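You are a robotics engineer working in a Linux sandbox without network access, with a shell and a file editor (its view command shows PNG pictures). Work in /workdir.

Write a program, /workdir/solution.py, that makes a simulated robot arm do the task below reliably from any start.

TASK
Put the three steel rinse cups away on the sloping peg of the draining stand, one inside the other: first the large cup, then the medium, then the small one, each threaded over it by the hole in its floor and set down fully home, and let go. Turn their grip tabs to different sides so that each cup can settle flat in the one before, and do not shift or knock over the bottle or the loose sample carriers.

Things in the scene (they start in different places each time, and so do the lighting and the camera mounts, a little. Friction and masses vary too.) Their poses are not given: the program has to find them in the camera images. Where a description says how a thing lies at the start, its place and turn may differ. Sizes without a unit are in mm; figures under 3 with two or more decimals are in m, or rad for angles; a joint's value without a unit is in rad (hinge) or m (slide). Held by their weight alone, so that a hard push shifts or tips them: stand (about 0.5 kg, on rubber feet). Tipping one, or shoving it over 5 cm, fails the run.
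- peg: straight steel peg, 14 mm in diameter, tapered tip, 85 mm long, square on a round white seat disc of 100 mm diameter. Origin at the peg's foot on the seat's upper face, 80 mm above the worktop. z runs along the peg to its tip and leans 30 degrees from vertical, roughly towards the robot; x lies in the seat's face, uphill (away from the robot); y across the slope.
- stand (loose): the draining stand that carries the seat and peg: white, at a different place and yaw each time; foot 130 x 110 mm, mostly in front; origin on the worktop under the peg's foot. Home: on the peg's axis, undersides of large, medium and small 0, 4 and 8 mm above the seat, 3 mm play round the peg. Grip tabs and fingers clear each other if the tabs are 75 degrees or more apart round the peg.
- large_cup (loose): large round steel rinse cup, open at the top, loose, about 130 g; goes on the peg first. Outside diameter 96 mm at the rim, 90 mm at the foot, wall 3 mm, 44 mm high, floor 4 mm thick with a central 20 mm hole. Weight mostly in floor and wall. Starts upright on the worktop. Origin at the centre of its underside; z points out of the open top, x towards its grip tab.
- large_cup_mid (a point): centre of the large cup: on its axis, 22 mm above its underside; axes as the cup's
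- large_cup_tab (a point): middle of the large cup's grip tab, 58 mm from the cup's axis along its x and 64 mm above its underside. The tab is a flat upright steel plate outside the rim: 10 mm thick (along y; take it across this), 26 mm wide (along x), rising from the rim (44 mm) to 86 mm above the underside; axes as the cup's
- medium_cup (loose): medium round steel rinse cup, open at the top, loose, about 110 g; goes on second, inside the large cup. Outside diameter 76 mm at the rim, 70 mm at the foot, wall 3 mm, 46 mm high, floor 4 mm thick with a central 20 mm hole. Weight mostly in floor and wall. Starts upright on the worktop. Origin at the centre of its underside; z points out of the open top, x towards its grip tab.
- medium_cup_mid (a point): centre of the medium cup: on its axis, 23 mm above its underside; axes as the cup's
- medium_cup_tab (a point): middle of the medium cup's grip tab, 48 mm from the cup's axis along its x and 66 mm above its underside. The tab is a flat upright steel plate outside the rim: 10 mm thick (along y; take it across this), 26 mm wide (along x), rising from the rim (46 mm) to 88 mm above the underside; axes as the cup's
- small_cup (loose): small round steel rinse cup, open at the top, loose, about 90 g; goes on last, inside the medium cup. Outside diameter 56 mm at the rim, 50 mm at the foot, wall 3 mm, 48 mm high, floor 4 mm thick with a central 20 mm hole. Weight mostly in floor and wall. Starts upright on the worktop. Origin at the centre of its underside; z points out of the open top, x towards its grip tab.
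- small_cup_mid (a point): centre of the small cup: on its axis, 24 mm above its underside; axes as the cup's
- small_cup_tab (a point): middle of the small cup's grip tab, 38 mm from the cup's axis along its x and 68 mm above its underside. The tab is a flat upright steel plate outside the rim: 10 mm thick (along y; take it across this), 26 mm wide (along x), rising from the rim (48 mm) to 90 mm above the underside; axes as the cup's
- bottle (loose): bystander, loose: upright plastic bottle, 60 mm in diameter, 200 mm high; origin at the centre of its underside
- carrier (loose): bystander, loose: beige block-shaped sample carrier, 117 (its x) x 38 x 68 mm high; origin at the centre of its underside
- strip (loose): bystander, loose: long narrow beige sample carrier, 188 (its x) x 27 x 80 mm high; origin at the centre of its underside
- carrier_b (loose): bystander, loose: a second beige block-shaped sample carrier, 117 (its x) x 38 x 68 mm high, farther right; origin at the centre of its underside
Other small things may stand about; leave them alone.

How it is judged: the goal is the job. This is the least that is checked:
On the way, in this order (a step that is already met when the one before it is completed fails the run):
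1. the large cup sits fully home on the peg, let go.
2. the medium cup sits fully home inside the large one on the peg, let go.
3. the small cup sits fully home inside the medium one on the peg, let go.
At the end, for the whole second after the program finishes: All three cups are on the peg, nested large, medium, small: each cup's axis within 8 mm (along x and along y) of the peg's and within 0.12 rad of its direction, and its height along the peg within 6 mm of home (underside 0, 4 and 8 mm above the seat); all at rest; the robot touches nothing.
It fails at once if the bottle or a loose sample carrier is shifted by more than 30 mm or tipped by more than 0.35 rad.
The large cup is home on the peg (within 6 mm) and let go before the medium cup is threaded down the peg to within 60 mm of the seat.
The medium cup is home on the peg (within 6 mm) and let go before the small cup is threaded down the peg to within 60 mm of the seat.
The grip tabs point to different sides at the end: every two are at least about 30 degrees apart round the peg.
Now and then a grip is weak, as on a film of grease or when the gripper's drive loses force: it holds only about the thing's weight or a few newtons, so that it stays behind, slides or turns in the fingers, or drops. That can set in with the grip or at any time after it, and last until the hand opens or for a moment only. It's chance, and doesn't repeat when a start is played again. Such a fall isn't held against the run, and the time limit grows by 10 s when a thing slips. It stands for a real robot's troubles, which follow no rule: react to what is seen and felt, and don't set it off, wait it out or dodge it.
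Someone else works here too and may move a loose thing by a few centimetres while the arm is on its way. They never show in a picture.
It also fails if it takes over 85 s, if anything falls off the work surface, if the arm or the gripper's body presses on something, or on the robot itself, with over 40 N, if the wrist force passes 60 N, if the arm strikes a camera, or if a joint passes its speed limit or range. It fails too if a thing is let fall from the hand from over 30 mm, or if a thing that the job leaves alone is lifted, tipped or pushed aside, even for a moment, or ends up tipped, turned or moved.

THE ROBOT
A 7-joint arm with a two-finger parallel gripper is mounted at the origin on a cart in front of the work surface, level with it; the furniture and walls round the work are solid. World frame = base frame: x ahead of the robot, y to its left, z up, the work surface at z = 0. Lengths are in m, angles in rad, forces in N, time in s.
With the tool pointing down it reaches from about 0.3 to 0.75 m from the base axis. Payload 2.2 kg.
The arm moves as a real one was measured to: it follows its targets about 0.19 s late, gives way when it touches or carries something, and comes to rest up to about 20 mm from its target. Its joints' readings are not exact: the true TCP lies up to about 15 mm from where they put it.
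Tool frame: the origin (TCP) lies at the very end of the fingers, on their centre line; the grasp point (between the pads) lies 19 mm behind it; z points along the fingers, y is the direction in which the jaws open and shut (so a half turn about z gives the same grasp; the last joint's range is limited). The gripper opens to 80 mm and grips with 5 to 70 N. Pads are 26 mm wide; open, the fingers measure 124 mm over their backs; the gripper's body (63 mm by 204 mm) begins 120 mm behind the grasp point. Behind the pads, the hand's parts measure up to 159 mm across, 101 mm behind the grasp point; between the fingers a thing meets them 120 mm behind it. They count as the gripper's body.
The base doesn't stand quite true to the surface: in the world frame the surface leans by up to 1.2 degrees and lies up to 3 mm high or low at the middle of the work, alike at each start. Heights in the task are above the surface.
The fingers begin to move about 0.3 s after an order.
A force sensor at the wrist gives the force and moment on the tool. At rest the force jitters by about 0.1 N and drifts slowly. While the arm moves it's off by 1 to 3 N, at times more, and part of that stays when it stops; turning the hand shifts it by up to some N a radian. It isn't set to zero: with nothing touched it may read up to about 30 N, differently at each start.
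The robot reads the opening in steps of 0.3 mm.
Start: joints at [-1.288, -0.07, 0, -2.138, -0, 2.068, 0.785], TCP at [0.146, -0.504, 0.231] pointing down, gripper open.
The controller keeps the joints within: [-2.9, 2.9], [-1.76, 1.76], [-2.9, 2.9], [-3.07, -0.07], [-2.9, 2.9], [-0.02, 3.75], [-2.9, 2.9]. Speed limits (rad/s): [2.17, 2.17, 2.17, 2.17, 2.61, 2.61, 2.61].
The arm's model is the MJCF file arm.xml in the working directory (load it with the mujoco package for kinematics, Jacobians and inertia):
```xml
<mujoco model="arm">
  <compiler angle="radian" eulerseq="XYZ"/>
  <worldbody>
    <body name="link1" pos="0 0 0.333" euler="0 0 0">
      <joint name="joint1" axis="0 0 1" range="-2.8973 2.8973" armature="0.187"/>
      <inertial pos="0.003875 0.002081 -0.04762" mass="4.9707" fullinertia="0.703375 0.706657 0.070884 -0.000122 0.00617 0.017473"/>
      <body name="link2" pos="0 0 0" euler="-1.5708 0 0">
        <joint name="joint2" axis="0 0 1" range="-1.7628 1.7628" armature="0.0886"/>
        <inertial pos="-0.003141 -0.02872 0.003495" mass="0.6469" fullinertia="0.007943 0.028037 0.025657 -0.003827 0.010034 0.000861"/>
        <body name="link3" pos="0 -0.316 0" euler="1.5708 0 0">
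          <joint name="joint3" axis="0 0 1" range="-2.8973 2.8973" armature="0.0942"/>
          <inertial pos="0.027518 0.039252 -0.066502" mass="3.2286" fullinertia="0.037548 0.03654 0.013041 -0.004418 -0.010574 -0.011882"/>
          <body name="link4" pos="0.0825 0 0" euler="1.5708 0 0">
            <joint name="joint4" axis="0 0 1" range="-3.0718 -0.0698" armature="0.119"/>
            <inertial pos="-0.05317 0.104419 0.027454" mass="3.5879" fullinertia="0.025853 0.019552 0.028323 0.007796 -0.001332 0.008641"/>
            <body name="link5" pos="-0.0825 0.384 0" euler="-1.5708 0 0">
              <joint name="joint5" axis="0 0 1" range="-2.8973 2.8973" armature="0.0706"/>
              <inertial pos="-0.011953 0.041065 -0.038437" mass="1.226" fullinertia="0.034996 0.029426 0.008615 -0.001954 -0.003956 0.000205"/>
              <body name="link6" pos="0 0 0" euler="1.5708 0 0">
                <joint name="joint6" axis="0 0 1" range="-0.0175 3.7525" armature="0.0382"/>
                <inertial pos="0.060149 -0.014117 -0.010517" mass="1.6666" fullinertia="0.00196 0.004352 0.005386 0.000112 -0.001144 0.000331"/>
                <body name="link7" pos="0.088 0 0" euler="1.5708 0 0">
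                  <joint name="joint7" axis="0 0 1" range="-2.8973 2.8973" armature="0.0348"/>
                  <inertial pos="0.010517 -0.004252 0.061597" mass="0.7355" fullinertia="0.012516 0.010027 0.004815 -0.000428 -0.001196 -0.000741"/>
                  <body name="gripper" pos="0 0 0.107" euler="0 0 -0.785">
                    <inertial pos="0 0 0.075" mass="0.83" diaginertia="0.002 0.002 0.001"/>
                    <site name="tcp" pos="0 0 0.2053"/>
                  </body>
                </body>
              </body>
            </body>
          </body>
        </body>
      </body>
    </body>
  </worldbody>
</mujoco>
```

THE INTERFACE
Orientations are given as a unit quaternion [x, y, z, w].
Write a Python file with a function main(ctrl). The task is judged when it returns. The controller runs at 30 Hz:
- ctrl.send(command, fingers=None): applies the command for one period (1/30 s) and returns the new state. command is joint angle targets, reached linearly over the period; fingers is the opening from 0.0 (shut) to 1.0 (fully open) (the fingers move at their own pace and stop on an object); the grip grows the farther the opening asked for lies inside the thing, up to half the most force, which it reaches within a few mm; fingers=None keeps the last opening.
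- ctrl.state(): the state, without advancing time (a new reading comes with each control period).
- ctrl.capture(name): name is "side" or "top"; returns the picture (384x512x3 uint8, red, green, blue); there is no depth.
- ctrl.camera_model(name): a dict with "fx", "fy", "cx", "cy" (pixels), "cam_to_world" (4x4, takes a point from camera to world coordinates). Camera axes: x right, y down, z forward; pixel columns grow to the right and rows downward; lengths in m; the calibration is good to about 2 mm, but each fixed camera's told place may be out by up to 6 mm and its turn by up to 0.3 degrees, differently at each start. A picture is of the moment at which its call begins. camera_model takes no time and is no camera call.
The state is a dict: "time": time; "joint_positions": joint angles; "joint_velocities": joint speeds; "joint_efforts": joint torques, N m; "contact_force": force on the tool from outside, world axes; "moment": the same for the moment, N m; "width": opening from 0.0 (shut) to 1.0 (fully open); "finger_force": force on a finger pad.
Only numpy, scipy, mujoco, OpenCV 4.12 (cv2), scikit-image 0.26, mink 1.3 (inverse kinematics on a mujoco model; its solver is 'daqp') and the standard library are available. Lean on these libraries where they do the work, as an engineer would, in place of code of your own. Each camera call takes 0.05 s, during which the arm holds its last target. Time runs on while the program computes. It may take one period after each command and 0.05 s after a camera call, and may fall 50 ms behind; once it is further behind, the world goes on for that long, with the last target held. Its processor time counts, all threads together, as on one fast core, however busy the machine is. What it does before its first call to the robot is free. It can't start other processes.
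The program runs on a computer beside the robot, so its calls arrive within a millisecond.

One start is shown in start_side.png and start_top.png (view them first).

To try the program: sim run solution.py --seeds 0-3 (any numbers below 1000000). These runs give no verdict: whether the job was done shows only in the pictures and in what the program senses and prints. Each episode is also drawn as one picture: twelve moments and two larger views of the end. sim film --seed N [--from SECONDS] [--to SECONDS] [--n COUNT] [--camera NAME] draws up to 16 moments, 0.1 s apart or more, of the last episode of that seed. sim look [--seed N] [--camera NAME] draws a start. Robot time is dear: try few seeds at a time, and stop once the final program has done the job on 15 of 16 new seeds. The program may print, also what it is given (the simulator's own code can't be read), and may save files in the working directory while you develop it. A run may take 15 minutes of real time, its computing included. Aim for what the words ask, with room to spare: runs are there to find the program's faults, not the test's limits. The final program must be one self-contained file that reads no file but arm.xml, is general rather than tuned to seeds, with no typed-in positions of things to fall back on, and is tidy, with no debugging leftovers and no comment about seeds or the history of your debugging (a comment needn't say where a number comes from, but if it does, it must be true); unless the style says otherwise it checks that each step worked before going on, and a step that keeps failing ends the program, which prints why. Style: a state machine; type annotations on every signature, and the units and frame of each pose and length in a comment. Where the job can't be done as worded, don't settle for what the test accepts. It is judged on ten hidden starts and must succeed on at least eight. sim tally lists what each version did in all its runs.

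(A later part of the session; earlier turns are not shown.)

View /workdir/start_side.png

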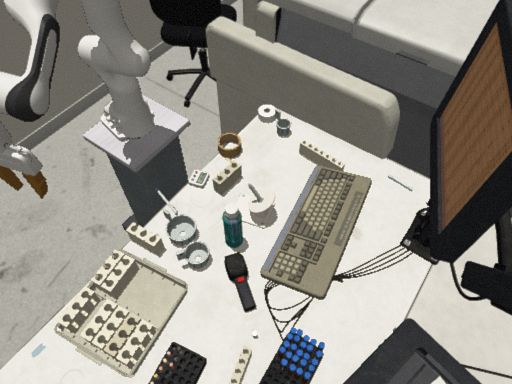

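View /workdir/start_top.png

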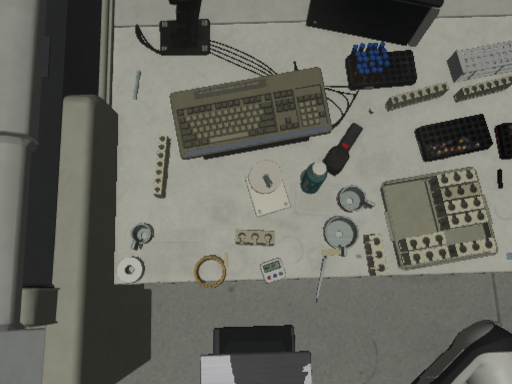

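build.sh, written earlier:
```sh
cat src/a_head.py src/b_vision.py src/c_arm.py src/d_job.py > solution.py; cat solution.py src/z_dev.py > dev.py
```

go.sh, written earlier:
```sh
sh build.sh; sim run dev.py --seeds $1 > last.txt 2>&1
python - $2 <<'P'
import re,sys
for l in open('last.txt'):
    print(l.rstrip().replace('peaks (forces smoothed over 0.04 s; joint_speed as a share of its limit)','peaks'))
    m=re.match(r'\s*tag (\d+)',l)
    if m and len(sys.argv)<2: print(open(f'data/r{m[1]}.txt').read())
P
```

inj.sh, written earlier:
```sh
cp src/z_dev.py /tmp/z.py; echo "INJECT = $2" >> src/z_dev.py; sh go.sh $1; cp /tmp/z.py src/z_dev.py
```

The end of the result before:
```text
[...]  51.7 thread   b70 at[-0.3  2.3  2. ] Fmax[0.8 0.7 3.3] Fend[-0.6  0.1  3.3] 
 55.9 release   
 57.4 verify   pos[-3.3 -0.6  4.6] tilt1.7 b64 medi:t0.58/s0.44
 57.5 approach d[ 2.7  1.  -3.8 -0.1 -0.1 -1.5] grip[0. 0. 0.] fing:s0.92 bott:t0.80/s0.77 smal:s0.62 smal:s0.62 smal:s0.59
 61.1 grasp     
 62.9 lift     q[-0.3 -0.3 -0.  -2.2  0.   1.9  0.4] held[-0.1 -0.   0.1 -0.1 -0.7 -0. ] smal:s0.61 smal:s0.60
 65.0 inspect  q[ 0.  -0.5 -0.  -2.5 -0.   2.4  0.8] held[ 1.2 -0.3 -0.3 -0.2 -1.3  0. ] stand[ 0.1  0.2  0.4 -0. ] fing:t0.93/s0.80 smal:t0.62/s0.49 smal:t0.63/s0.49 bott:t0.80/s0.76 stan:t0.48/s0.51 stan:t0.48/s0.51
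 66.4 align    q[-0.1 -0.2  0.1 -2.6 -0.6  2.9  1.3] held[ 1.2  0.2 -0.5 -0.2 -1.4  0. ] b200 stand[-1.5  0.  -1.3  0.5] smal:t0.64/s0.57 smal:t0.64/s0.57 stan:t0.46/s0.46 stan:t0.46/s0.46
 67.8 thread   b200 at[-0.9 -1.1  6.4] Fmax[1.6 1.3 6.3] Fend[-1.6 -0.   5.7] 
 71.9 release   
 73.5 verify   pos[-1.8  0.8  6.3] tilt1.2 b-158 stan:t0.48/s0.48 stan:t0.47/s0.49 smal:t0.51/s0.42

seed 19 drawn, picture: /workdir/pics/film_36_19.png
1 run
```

```bash
cd /workdir && sh build.sh && wc solution.py && cat src/a_head.py src/b_vision.py
```

```bash
cd /workdir && cat src/c_arm.py
```

```bash
cd /workdir && cat src/d_job.py
```

```bash
cd /workdir && cat src/z_dev.py go.sh inj.sh brief.py; sim tally
```

```text
 1510  9005 77377 solution.py
"""Nest three steel rinse cups on the sloping peg of a draining stand.

Units are m, rad, N and s. A pose is a 4x4 matrix from the thing's own frame to the world (robot
base) frame, unless its comment names another frame. Pixels are (column, row).

Things are found by fitting the outlines of their known shapes to both pictures. The same fits
calibrate the cameras, the worktop and the joint readings against each other while the job runs.
A state machine (class Job) picks up, inspects, threads and checks one cup after the other.
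"""
from __future__ import annotations

import enum
import itertools
from dataclasses import dataclass, field, replace
from typing import Any, Callable, Sequence

import cv2
import mink
import mujoco
import numpy as np
from scipy.interpolate import CubicSpline
from scipy.spatial.transform import Rotation

Array = np.ndarray

cv2.setNumThreads(1)

PERIOD = 1 / 30  # s, control period
CAMERAS = ("top", "side")


# --------------------------------------------------------------------------------------- geometry

def pose_of(position: Sequence[float] = (0, 0, 0), turn: Sequence[float] = (0, 0, 0)) -> Array:
    """Pose from a position (m) and a rotation vector (rad), both in the parent frame."""
    pose = np.eye(4)
    pose[:3, :3] = cv2.Rodrigues(np.array(turn, float))[0]
    pose[:3, 3] = position
    return pose


def shifted(pose: Array, offset: Sequence[float]) -> Array:
    """The pose moved by an offset (m, world frame)."""
    return pose_of(offset) @ pose


def apply(pose: Array, points: Array) -> Array:
    """Points (m) taken from the pose's own frame to its parent frame."""
    return points @ pose[:3, :3].T + pose[:3, 3]


def difference(start: Array, end: Array) -> Array:
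    """Translation (m) and rotation vector (rad) from one pose to another, in the first's frame."""
    step = np.linalg.inv(start) @ end
    return np.r_[step[:3, 3], Rotation.from_matrix(step[:3, :3]).as_rotvec()]


def heading(pose: Array) -> float:
    """Direction (rad) of the pose's x axis about the parent's z axis."""
    return float(np.arctan2(pose[1, 0], pose[0, 0]))


def grid(reach: Sequence[float], step: float) -> Array:
    """Points (m) filling a box that reaches so far (m) to either side along each axis."""
    axes = [step * np.arange(-round(r / step), round(r / step) + 1) for r in reach]
    return np.stack(np.meshgrid(*axes, indexing="ij"), -1).reshape(-1, 3)


def ring(radius: float, height: float, count: int = 32) -> Array:
    """Corners (m) of a circle about the z axis."""
    angle = np.linspace(0, 2 * np.pi, count, endpoint=False)
    return np.c_[radius * np.cos(angle), radius * np.sin(angle), np.full(count, height)]


def box(low: Sequence[float], high: Sequence[float]) -> Array:
    """Corners (m) of an axis-aligned box."""
    return np.array(list(itertools.product(*zip(low, high))), float)


# ----------------------------------------------------------------------------------------- shapes

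@dataclass(frozen=True)
class Part:
    """A convex piece of a thing, whose outline shows as an edge in a picture."""
    corners: Array  # m, in the thing's frame
    polarity: int = 0  # +1: darker than its surround, -1: brighter, 0: either
    weight: float = 1.0
    cut: float = -np.inf  # m, the outline is ignored below this z of the thing's frame
    side: int = 0  # of a ring round z, +1: only the side towards the camera counts, -1: the other


@dataclass(frozen=True)
class Shape:
    """What is fitted to the pictures."""
    body: str | None  # the body in the Scene that moves with it
    parts: tuple[Part, ...]
    anchor: Sequence[float]  # m, in the thing's frame: the middle of what is seen
    channel: str = "colour"


@dataclass(frozen=True)
class Cup:
    """A rinse cup. Its frame: origin mid-underside, z out of the top, x towards the tab."""
    name: str
    radius: float  # m, outside, at the rim
    height: float  # m
    home: float  # m, underside above the seat when home

    @property
    def tab(self) -> Array:
        """Corners of the grip tab (m, cup frame)."""
        return box((self.radius - 0.003, -0.005, self.height),
                   (self.radius + 0.023, 0.005, self.height + 0.042))

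    @property
    def grasp(self) -> Array:
        """Tool pose in the cup frame when the tab is held; the fingertips stay above the rim."""
        return pose_of((self.radius + 0.010, 0, self.height + 0.008), (0, np.pi, 0))

    def is_home(self, pose: Array | None) -> bool:
        """Whether a measured pose (peg frame) has the cup sitting flat on its seat."""
        return (pose is not None and abs(pose[2, 3] - self.home) < 0.0045
                and np.hypot(*pose[:2, 3]) < 0.007 and pose[2, 2] > np.cos(0.08))

    def shape(self, bowl: bool = True, tab: bool = True) -> Shape:
        """The outlines of the round bowl, of the tab, or of both."""
        radius, height = self.radius, self.height
        parts = []
        if bowl:
            # Body, outer and inner edge of the rim, floor and hole, at the radii where they show.
            parts += [Part(np.r_[ring(radius - 0.0033, 0), ring(radius - 0.0005, height)]),
                      Part(ring(radius + 0.0005, height), polarity=-1, weight=0.6, side=1),
                      Part(ring(radius - 0.0028, height), polarity=1, weight=0.6),
                      Part(ring(radius - 0.0061, 0.004), polarity=-1, side=-1),
                      Part(ring(0.0095, 0.003, 16), weight=1.5)]
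        if tab:
            parts += [Part(self.tab), Part(self.tab[1::2], weight=0.5)]
        return Shape(self.name, tuple(parts), (0, 0, height / 2))


CUPS = (Cup("large", 0.048, 0.044, 0.000),
        Cup("medium", 0.038, 0.046, 0.004),
        Cup("small", 0.028, 0.048, 0.008))

PEG_LENGTH = 0.085  # m
PEG_IN_STAND = pose_of((0, 0, 0.080), (0, -np.pi / 6, 0))  # peg frame in the stand frame
FOOT = box((-0.090, -0.055, 0.0), (0.040, 0.055, 0.006))  # m, stand frame, as are SCREWS
PEG = np.r_[ring(0.007, 0, 12), ring(0.007, PEG_LENGTH - 0.010, 12), ring(0.002, PEG_LENGTH, 12)]
SEAT = np.r_[ring(0.050, 0), ring(0.050, -0.004)]  # m, peg frame, as is PEG
SCREWS = [ring(0.0047, 0.009, 8) + (x, y, 0) for x in (-0.079, 0.027) for y in (-0.041, 0.041)]
STAND = Shape("stand", (Part(apply(PEG_IN_STAND, PEG), polarity=1, weight=2.0),
                        Part(apply(PEG_IN_STAND, SEAT)), Part(FOOT, weight=0.5),
                        *(Part(screw, polarity=1, weight=1.5) for screw in SCREWS)),
              anchor=(-0.020, 0, 0.100))

BOTTLE_RADIUS, BOTTLE_HEIGHT = 0.030, 0.200  # m
BOTTLE = Shape("bottle", (Part(np.r_[ring(BOTTLE_RADIUS, 0, 16), ring(BOTTLE_RADIUS, 0.160, 16)],
                               polarity=-1),), (0, 0, 0.080), "teal")

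PARTITION = box((0.0, 0.405, 0.0), (0.95, 0.490, 0.265))  # m, world: fixed wall left of the desk

FULL_OPENING = 0.080  # m
PAD_MIDDLE = 0.017  # m behind the fingertips: the middle of where they press on a tab
# A finger is a wedge: (distance behind the tip, thickness) in m.
FINGER_PROFILE = ((0.0, 0.002), (0.02, 0.0133), (0.04, 0.0225), (0.06, 0.0297), (0.08, 0.036),
                  (0.12, 0.039))


def finger_corners(side: int, opening: float) -> Array:
    """Corners (m, tool frame) of the finger on the +y or -y side at an opening (m)."""
    return np.array([(x, side * (opening / 2 + y), -back) for back, thickness in FINGER_PROFILE
                     for x in (-0.012, 0.012) for y in (-0.0004, thickness)])


def fingers_shape(opening: float) -> Shape:
    """The outlines of both fingers (tool frame) at an opening (m)."""
    parts = tuple(Part(finger_corners(side, opening), polarity=-1, cut=-0.075) for side in (1, -1))
    return Shape(None, parts, (0, 0, -0.035), "orange")


HAND_BODY = grid((0.032, 0.102, 0.033), 0.0113) * (0.94, 1, 1) + (0, 0, -0.172)  # m, tool frame


def hand_points(opening: float) -> Array:
    """Points (m, tool frame) spread over the hand's body and its fingers at an opening (m)."""
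    return np.r_[HAND_BODY, finger_corners(1, opening), finger_corners(-1, opening)]


@dataclass(frozen=True)
class Obstacle:
    """A box, or the cylinder about its z axis that fits in it."""
    pose: Array
    corners: Array  # m, in the frame of the pose
    is_round: bool = False

    def distance(self, points: Array) -> float:
        """The least distance (m) from any of the points (m, world); 0 if one is inside."""
        half = np.ptp(self.corners, axis=0) / 2
        local = np.abs(apply(np.linalg.inv(self.pose), points) - self.corners.mean(0))
        if self.is_round:
            local = np.c_[np.hypot(local[:, 0], local[:, 1]), np.zeros(len(local)), local[:, 2]]
        return float(np.linalg.norm(np.maximum(local - half, 0), axis=1).min())


class Scene:
    """Rough solid model of the arm and of the things found so far, for sight lines."""

    def __init__(self) -> None:
        spec = mujoco.MjSpec.from_file("arm.xml")
        self._add_arm(spec)
        self._add_things(spec)
        self.model = spec.compile()
        self.data = mujoco.MjData(self.model)
        self.on_stand: dict[str, Array] = {}  # poses of the cups on the peg, in the stand frame
        for name in ("stand", "bottle", *(cup.name for cup in CUPS)):
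            self.place(name, None)

    @staticmethod
    def _add_arm(spec: mujoco.MjSpec) -> None:
        kind = mujoco.mjtGeom
        for link, ends, radius in (("link2", (0, 0, 0, 0, -0.316, 0), 0.075),
                                   ("link4", (0, 0, -0.04, 0, 0, 0.04), 0.075),
                                   ("link4", (-0.06, 0.06, 0, -0.0825, 0.384, 0), 0.060),
                                   ("link5", (0, 0.04, -0.2, 0, 0.085, 0), 0.050),
                                   ("link6", (0, 0, 0.01, 0.06, 0, 0), 0.058),
                                   ("link6", (0.088, -0.03, 0, 0.088, 0.04, 0), 0.052)):
            spec.body(link).add_geom(type=kind.mjGEOM_CAPSULE, fromto=ends, size=(radius, 0, 0))
        hand = spec.worldbody.add_body(name="hand", mocap=True)  # in the tool frame
        hand.add_geom(type=kind.mjGEOM_BOX, pos=(0, 0, -0.172), size=(0.032, 0.102, 0.033))
        hand.add_geom(type=kind.mjGEOM_BOX, pos=(0, 0.040, -0.230), size=(0.032, 0.045, 0.020))
        hand.add_geom(type=kind.mjGEOM_CYLINDER, pos=(0, 0, -0.245), size=(0.046, 0.04, 0))
        for side in (1, -1):
            name = f"finger{side}"
            spec.add_mesh(name=name, uservert=finger_corners(side, 0.001).ravel())
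            spec.worldbody.add_body(name=name, mocap=True).add_geom(
                type=kind.mjGEOM_MESH, meshname=name)

    @staticmethod
    def _add_things(spec: mujoco.MjSpec) -> None:
        """The solids are a little slimmer than the things, so as not to hide their own edges."""
        kind = mujoco.mjtGeom
        for cup in CUPS:
            body = spec.worldbody.add_body(name=cup.name, mocap=True)
            body.add_geom(type=kind.mjGEOM_CYLINDER, pos=(0, 0, 0.0015),
                          size=(cup.radius - 0.004, 0.001, 0))
            body.add_geom(type=kind.mjGEOM_BOX, pos=cup.tab.mean(0), size=(0.012, 0.004, 0.020))
            lean = Rotation.from_euler("y", 0.003 / cup.height)
            for angle in np.linspace(0, 2 * np.pi, 20, endpoint=False):
                turn = Rotation.from_euler("z", angle)
                body.add_geom(type=kind.mjGEOM_BOX,
                              pos=turn.apply((cup.radius - 0.0032, 0, cup.height / 2)),
                              quat=(turn * lean).as_quat(scalar_first=True),
                              size=(0.0004, cup.radius * 0.155, cup.height / 2 - 0.0005))
        stand = spec.worldbody.add_body(name="stand", mocap=True)
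        for low, high, radius in ((0, PEG_LENGTH - 0.012, 0.006), (-0.005, -0.001, 0.049)):
            ends = apply(PEG_IN_STAND, np.array([(0, 0, low), (0, 0, high)]))
            stand.add_geom(type=kind.mjGEOM_CYLINDER, fromto=ends.ravel(), size=(radius, 0, 0))
        stand.add_geom(type=kind.mjGEOM_CYLINDER, pos=(0, 0, 0.03), size=(0.02, 0.03, 0))
        spec.worldbody.add_body(name="bottle", mocap=True).add_geom(
            type=kind.mjGEOM_CYLINDER, pos=(0, 0, BOTTLE_HEIGHT / 2),
            size=(BOTTLE_RADIUS - 0.001, BOTTLE_HEIGHT / 2, 0))

    def place(self, name: str, pose: Array | None) -> None:
        """Put a body at a pose, or out of the way if the pose is unknown."""
        pose = pose_of((0, 0, -5)) if pose is None else pose
        index = self.model.body(name).mocapid[0]
        self.data.mocap_pos[index] = pose[:3, 3]
        mujoco.mju_mat2Quat(self.data.mocap_quat[index], pose[:3, :3].ravel())
        if name == "stand":
            for cup, relative in self.on_stand.items():
                self.place(cup, pose @ relative)
        mujoco.mj_kinematics(self.model, self.data)

    def place_arm(self, joints: Array, tool: Array, opening: float) -> None:
        """Put the arm at true joint angles (rad), the hand at a tool pose and an opening (m)."""
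        self.data.qpos[:] = joints
        self.place("hand", tool)
        for side in (1, -1):
            self.place(f"finger{side}", tool @ pose_of((0, side * opening / 2, 0)))

    def visible(self, eye: Array, points: Array, only: str | None) -> Array:
        """Which points (m, world) the eye (m, world) sees; only: heed this body alone."""
        rays = points - eye
        lengths = np.linalg.norm(rays, axis=1)
        hits, geoms = np.zeros(len(rays)), np.zeros(len(rays), np.int32)
        mujoco.mj_multiRay(self.model, self.data, eye.copy(), (rays / lengths[:, None]).ravel(),
                           None, True, -1, geoms, hits, None, len(rays), 3.0)
        if only is not None:
            hits[self.model.geom_bodyid[geoms] != self.model.body(only).id] = -1
        return (hits < 0) | (hits > lengths - 0.003)


# ------------------------------------------------------------------------------------ calibration

class Calibration:
    """Kalman filter for the errors of the camera mounts, the worktop and the joint readings."""

    MOUNT = {"top": slice(0, 6), "side": slice(6, 12)}  # m and rad, in the camera's frame
    WORKTOP = slice(12, 15)  # height (m), lean about x and y (rad)
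    JOINTS = slice(15, 22)  # rad, true minus read
    PIVOT = np.array([0.5, 0.0, 0.0])  # m, world: where the worktop's height is counted

    def __init__(self, models: dict[str, dict[str, Any]]) -> None:
        self.models = models
        self.errors = np.zeros(22)
        mount = [0.004] * 3 + [0.003] * 3
        self.covariance = np.diag(np.r_[mount, mount, 0.003, 0.012, 0.012, [0.007] * 7] ** 2)

    def camera_pose(self, name: str) -> Array:
        """Pose of a camera."""
        error = self.errors[self.MOUNT[name]]
        return np.asarray(self.models[name]["cam_to_world"]) @ pose_of(error[:3], error[3:])

    def project(self, name: str, points: Array) -> Array:
        """Pixels at which points (m, world) show in a camera."""
        model, pose = self.models[name], self.camera_pose(name)
< truncated lines 318-320 >
...del["cx"], model["cy"]))

    def upright(self, x: float, y: float, yaw: float) -> Array:
        """Pose of a thing that stands on the worktop at x, y (m, world), turned by yaw (rad)."""
        height, roll, pitch = self.errors[self.WORKTOP]
        z = height + roll * (y - self.PIVOT[1]) - pitch * (x - self.PIVOT[0])
        return pose_of((x, y, z), (roll, pitch, 0)) @ pose_of(turn=(0, 0, yaw))

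    def levelled(self, pose: Array) -> Array:
        """The pose set upright on the worktop."""
        return self.upright(pose[0, 3], pose[1, 3], heading(pose))

    def triangulated(self, pose: Array, anchor: Sequence[float], pixels: dict[str, Array],
                     axes: Array) -> Array:
        """The pose moved along the axes (world) so that its anchor (m) shows at the pixels."""
        point = apply(pose, np.array(anchor))
        here = np.concatenate([self.project(name, point) for name in pixels])
        nearby = np.hstack([self.project(name, point + 0.001 * axes) for name in pixels])
        steps = np.linalg.lstsq((nearby - here).T, np.concatenate(list(pixels.values())) - here)[0]
        return shifted(pose, 0.001 * steps @ axes)

    def true_joints(self, readings: Array) -> Array:
        """Joint angles (rad) for joint readings (rad)."""
        return readings + self.errors[self.JOINTS]

    def update(self, point: Callable[[], Array], pixels: dict[str, Array],
               freedom: Sequence[float]) -> None:
        """Learn from the pixels at which a point was seen.

        point() gives its place (m, world) under the present calibration; freedom is how far
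        (m, standard deviation along the world axes) it may lie from there for other reasons.
        """
        def predict(offset: Array | float = 0.0) -> Array:
            place = point() + offset
            return np.concatenate([self.project(name, place) for name in pixels])

        step, errors, expected = 1e-5, self.errors, predict()
        loose = np.array([predict(step * axis) - expected for axis in np.diag(freedom)]).T / step
        columns = []
        for axis in np.eye(len(errors)):
            self.errors = errors + step * axis
            columns.append((predict() - expected) / step)
        jacobian = np.array(columns).T
        noise = loose @ loose.T + 0.3 ** 2 * np.eye(len(expected))
        surprise = np.concatenate(list(pixels.values())) - expected
        weight = np.linalg.inv(jacobian @ self.covariance @ jacobian.T + noise)
        self.errors = errors
        if surprise @ weight @ surprise < 30:
            gain = self.covariance @ jacobian.T @ weight
            self.errors = errors + gain @ surprise
            self.covariance = self.covariance - gain @ jacobian @ self.covariance


# ---------------------------------------------------------------------------------------- fitting

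def sample(image: Array, pixels: Array, method: int = cv2.INTER_LINEAR) -> Array:
    """Values of an image at a two-dimensional array of pixels, with the channels last."""
    values = cv2.remap(image, pixels.astype(np.float32), None, method,
                       borderMode=cv2.BORDER_REPLICATE)
    return values.reshape(*pixels.shape[:2], -1)


class Picture:
    """One camera picture, and the channels and edge maps made from it on demand."""

    def __init__(self, rgb: Array) -> None:
        white = np.percentile(rgb[::8, ::8].reshape(-1, 3), 75, axis=0)
        self._channels = {"colour": rgb.astype(np.float32) / white.astype(np.float32)}
        self._edges: dict[str, Array] = {}
        brightness = cv2.blur(self._channels["colour"][..., 1], (3, 3))
        self._faint = {"colour": 0.008 + 0.03 * brightness, "orange": np.full_like(brightness, 0.08)}

    def faint(self, name: str) -> Array:
        """Per pixel: the slope at which an edge counts half. It is less in the shade."""
        return self._faint.get(name, self._faint["orange"])

    def channel(self, name: str) -> Array:
        """The white-balanced picture, or how orange or how teal each pixel is."""
        if name not in self._channels:
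            red, green, blue = cv2.split(self._channels["colour"])
            high, low = (red, blue) if name == "orange" else (np.minimum(green, blue), red)
            self._channels[name] = np.clip((high - low) / (high + 0.03), 0, 0.6)[..., None]
        return self._channels[name]

    def edges(self, name: str) -> Array:
        """Per pixel: the edge direction as a doubled angle (2 values) and as a vector (2 more)."""
        if name not in self._edges:
            slopes = [(cv2.Scharr(plane, -1, 1, 0, scale=1 / 32),
                       cv2.Scharr(plane, -1, 0, 1, scale=1 / 32))
                      for plane in cv2.split(self.channel(name))]
            xx, yy, xy, x, y = (sum(terms) / len(slopes) for terms in zip(
                *((dx * dx, dy * dy, dx * dy, dx, dy) for dx, dy in slopes)))
            power = xx + yy + self.faint(name) ** 2
            root = np.sqrt(power)
            edges = cv2.merge([(xx - yy) / power, 2 * xy / power, x / root, y / root])
            if name == "colour":  # steel and the stand are never orange, as fingers and tape are
                orange = (self.channel("orange") > 0.35).astype(np.uint8)
                edges[cv2.dilate(orange, np.ones((3, 3))) > 0] = 0
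            self._edges[name] = edges
        return self._edges[name]


@dataclass
class Outline:
    """The visible samples along a shape's edges in one camera."""
    points: Array  # m, in the thing's frame
    normals: Array  # outward unit vectors in the picture
    polarity: Array
    weight: Array
    share: float  # how much of the edges is not hidden, 0 to 1

    def support(self, edges: Array, pixels: Array) -> Array:
        """Weighted edge evidence, summed along each row of pixels at which the samples may lie."""
        x, y = self.normals.T
        signed = self.polarity != 0
        pattern = np.c_[(x * x - y * y) * ~signed, 2 * x * y * ~signed,
                        x * self.polarity, y * self.polarity] * self.weight[:, None]
        return sample(edges, pixels).reshape(len(pixels), -1) @ pattern.ravel().astype(np.float32)


@dataclass
class Fit:
    """A shape fitted to pictures."""
    pose: Array
    score: float  # mean edge evidence along the outlines: 0 for clutter, near 1 for a sharp match
    scores: dict[str, float] = field(default_factory=dict)  # the same for each camera with a view
    pixels: dict[str, Array] = field(default_factory=dict)  # the anchor, in those with a good view


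class Fitter:
    """Fits the outlines of shapes to the latest pictures."""

    def __init__(self, scene: Scene, calibration: Calibration) -> None:
        self.scene = scene
        self.calibration = calibration
        self.pictures: dict[str, Picture] = {}

    def outline(self, shape: Shape, pose: Array, camera: str, spacing: float,
                alone: bool = False) -> Outline:
        """Samples a spacing (pixels) apart along the edges that a camera can see.

        alone: as if nothing else stood in the way.
        """
        eye = self.calibration.camera_pose(camera)
        local_eye = (eye[:3, 3] - pose[:3, 3]) @ pose[:3, :3]
        rows = []
        for part in shape.parts:
            pixels = self.calibration.project(camera, apply(pose, part.corners))
            hull = cv2.convexHull(pixels.astype(np.float32), returnPoints=False)[:, 0]
            hull = np.append(hull, hull[0])
            sides = np.diff(pixels[hull], axis=0)
            lengths = np.hypot(*sides.T) + 1e-9
            ends = np.r_[0, np.cumsum(lengths)]
            along = np.arange(spacing / 2, ends[-1], spacing)
            side = np.searchsorted(ends, along) - 1
            blend = ((along - ends[side]) / lengths[side])[:, None]
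            points = part.corners[hull[side]] * (1 - blend) + part.corners[hull[side + 1]] * blend
            normals = sides[side, ::-1] * (1, -1) / lengths[side, None]
            traits = np.tile((part.polarity, part.weight), (len(along), 1))
            keep = points[:, 2] > part.cut
            if part.side:
                facing = points[:, :2] @ local_eye[:2] / np.hypot(*points[:, :2].T)
                keep &= part.side * (facing - 0.08 * local_eye[2]) > 0
            rows.append(np.c_[points, normals, traits][keep])
        table = np.concatenate(rows)
        if shape.body:
            self.scene.place(shape.body, pose)
        points = apply(pose, table[:, :3])
        if shape.channel == "orange":  # look just past the fingers, whose solids are full size
            points += 0.001 * table[:, 3:5] @ eye[:3, :2].T
        seen = self.scene.visible(eye[:3, 3], points, shape.body if alone else None)
        table = table[seen]
        return Outline(table[:, :3], table[:, 3:5], table[:, 5], table[:, 6], float(seen.mean()))

    def _outlines(self, shape: Shape, pose: Array, spacing: float,
                  cameras: Sequence[str] = CAMERAS, alone: bool = False) -> dict[str, Outline]:
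        outlines = {name: self.outline(shape, pose, name, spacing, alone) for name in cameras}
        return {camera: outline for camera, outline in outlines.items() if outline.share > 0.2}

    def search(self, shape: Shape, poses: Sequence[Array], offsets: Array,
               cameras: Sequence[str] = CAMERAS, alone: bool = False) -> Fit:
        """The best of the poses, each tried at all the offsets (m, world); score -1 if hidden."""
        best = Fit(poses[0], -1.0)
        for pose in poses:
            total, weight = np.zeros(len(offsets)), 0.0
            anchor = apply(pose, np.array(shape.anchor))
            for camera, outline in self._outlines(shape, pose, 2.0, cameras, alone).items():
                pixels = self.calibration.project(camera, apply(pose, outline.points))
                shifts = (self.calibration.project(camera, anchor + offsets)
                          - self.calibration.project(camera, anchor))
                total += outline.support(
                    self.pictures[camera].edges(shape.channel),
                    pixels.astype(np.float32) + shifts[:, None].astype(np.float32))
                weight += outline.weight.sum()
            index = int(total.argmax())
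            score = float(total[index] / (weight + 8))  # a few samples are weak evidence
            if weight > 0 and score > best.score:
                best = Fit(shifted(pose, offsets[index]), score)
        return best

    def _align(self, shape: Shape, pose: Array, camera: str, reach: float) -> Array:
        """The shift (pixels), within a reach, that best lays the outline on one picture."""
        shifts = grid((reach, reach, 0), 0.5)[:, :2]
        for outline in self._outlines(shape, pose, 1.5, [camera]).values():
            pixels = self.calibration.project(camera, apply(pose, outline.points))
            edges = self.pictures[camera].edges(shape.channel)
            return shifts[outline.support(edges, pixels + shifts[:, None]).argmax()]
        return np.zeros(2)

    def _nearest_edges(self, camera: str, channel: str, outline: Outline, pixels: Array,
                       reach: float) -> tuple[Array, Array]:
        """Distance (pixels) along each normal to the likeliest edge, and the trust in it."""
        steps = np.arange(-12, 13) * 0.25
        lines = pixels[:, None] + steps[:, None] * outline.normals[:, None]
        values = sample(self.pictures[camera].channel(channel), lines, cv2.INTER_CUBIC)
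        slope, steps = values[:, 4:] - values[:, :-4], steps[3:-3]
        strength = np.sqrt((slope ** 2).mean(2)) * (slope.sum(2) * outline.polarity[:, None] >= 0)
        before, middle, after = strength[:, :-2], strength[:, 1:-1], strength[:, 2:]
        faint = sample(self.pictures[camera].faint(channel), pixels[:, None])[:, 0]
        trust = middle / (middle + 2 * faint) * (middle >= before) * (middle > after)
        pick = np.arange(len(pixels)), (trust * np.exp(-0.5 * (steps / reach) ** 2)).argmax(1)
        bend = np.minimum(before[pick] - 2 * middle[pick] + after[pick], -1e-6)
        distance = steps[pick[1]] + 0.25 * np.clip((before[pick] - after[pick]) / (2 * bend), -1, 1)
        return distance, trust[pick] / (1 + (distance / (0.8 * reach)) ** 2)

    def refine(self, shape: Shape, start: Array, freedom: Sequence[float], slack: float = 0.3) -> Fit:
        """Fit a pose to a fraction of a pixel by robust Gauss-Newton steps.

        freedom: how far the pose may stray from the start (standard deviations, 3 in m and 3 in
        rad, own frame). slack: how far (pixels) each picture may be out of register.
        """
        def posed(values: Array) -> Array:
            return start @ pose_of(values[:3], values[3:6])

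        project = self.calibration.project
        prior = 1 / np.maximum(np.r_[freedom, [slack] * 4], 1e-6) ** 2
        slots = {"top": slice(6, 8), "side": slice(8, 10)}
        values = np.zeros(10)
        if slack > 1:
            for camera in CAMERAS:
                values[slots[camera]] = self._align(shape, start, camera, slack)
        for count, reach in enumerate((1.5, 1.2, 1.0, 0.8, 0.8, 0.8)):
            pose = posed(values)
            if count % 2 == 0:
                outlines = self._outlines(shape, pose, 1.0)
            nudged = np.array([posed(values + 1e-5 * axis) for axis in np.eye(10)[:6]])
            hessian, gradient = np.diag(prior), -prior * values
            for camera, outline in outlines.items():
                pixels = project(camera, apply(pose, outline.points))
                moved = project(camera, outline.points @ nudged[:, :3, :3].transpose(0, 2, 1)
                                + nudged[:, None, :3, 3])
                jacobian = np.zeros((len(pixels), 10))
                jacobian[:, :6] = ((moved - pixels) * outline.normals).sum(2).T / 1e-5
                jacobian[:, slots[camera]] = outline.normals
                distance, trust = self._nearest_edges(camera, shape.channel, outline,
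                                                      pixels + values[slots[camera]], reach)
                weighted = jacobian.T * (3.0 * trust * outline.weight)
                hessian += weighted @ jacobian
                gradient += weighted @ distance
            values += np.linalg.solve(hessian, gradient)
        fit, weights = Fit(posed(values), 0.0), []
        for camera, outline in outlines.items():
            shift = values[slots[camera]]
            pixels = project(camera, apply(fit.pose, outline.points)) + shift
            weights.append(outline.weight.sum())
            fit.scores[camera] = float(outline.support(
                self.pictures[camera].edges(shape.channel), pixels[None])[0] / weights[-1])
            if outline.share > 0.4:
                fit.pixels[camera] = project(camera, apply(fit.pose, np.array(shape.anchor))) + shift
        if weights:
            fit.score = float(np.average(list(fit.scores.values()), weights=weights))
        return fit
```

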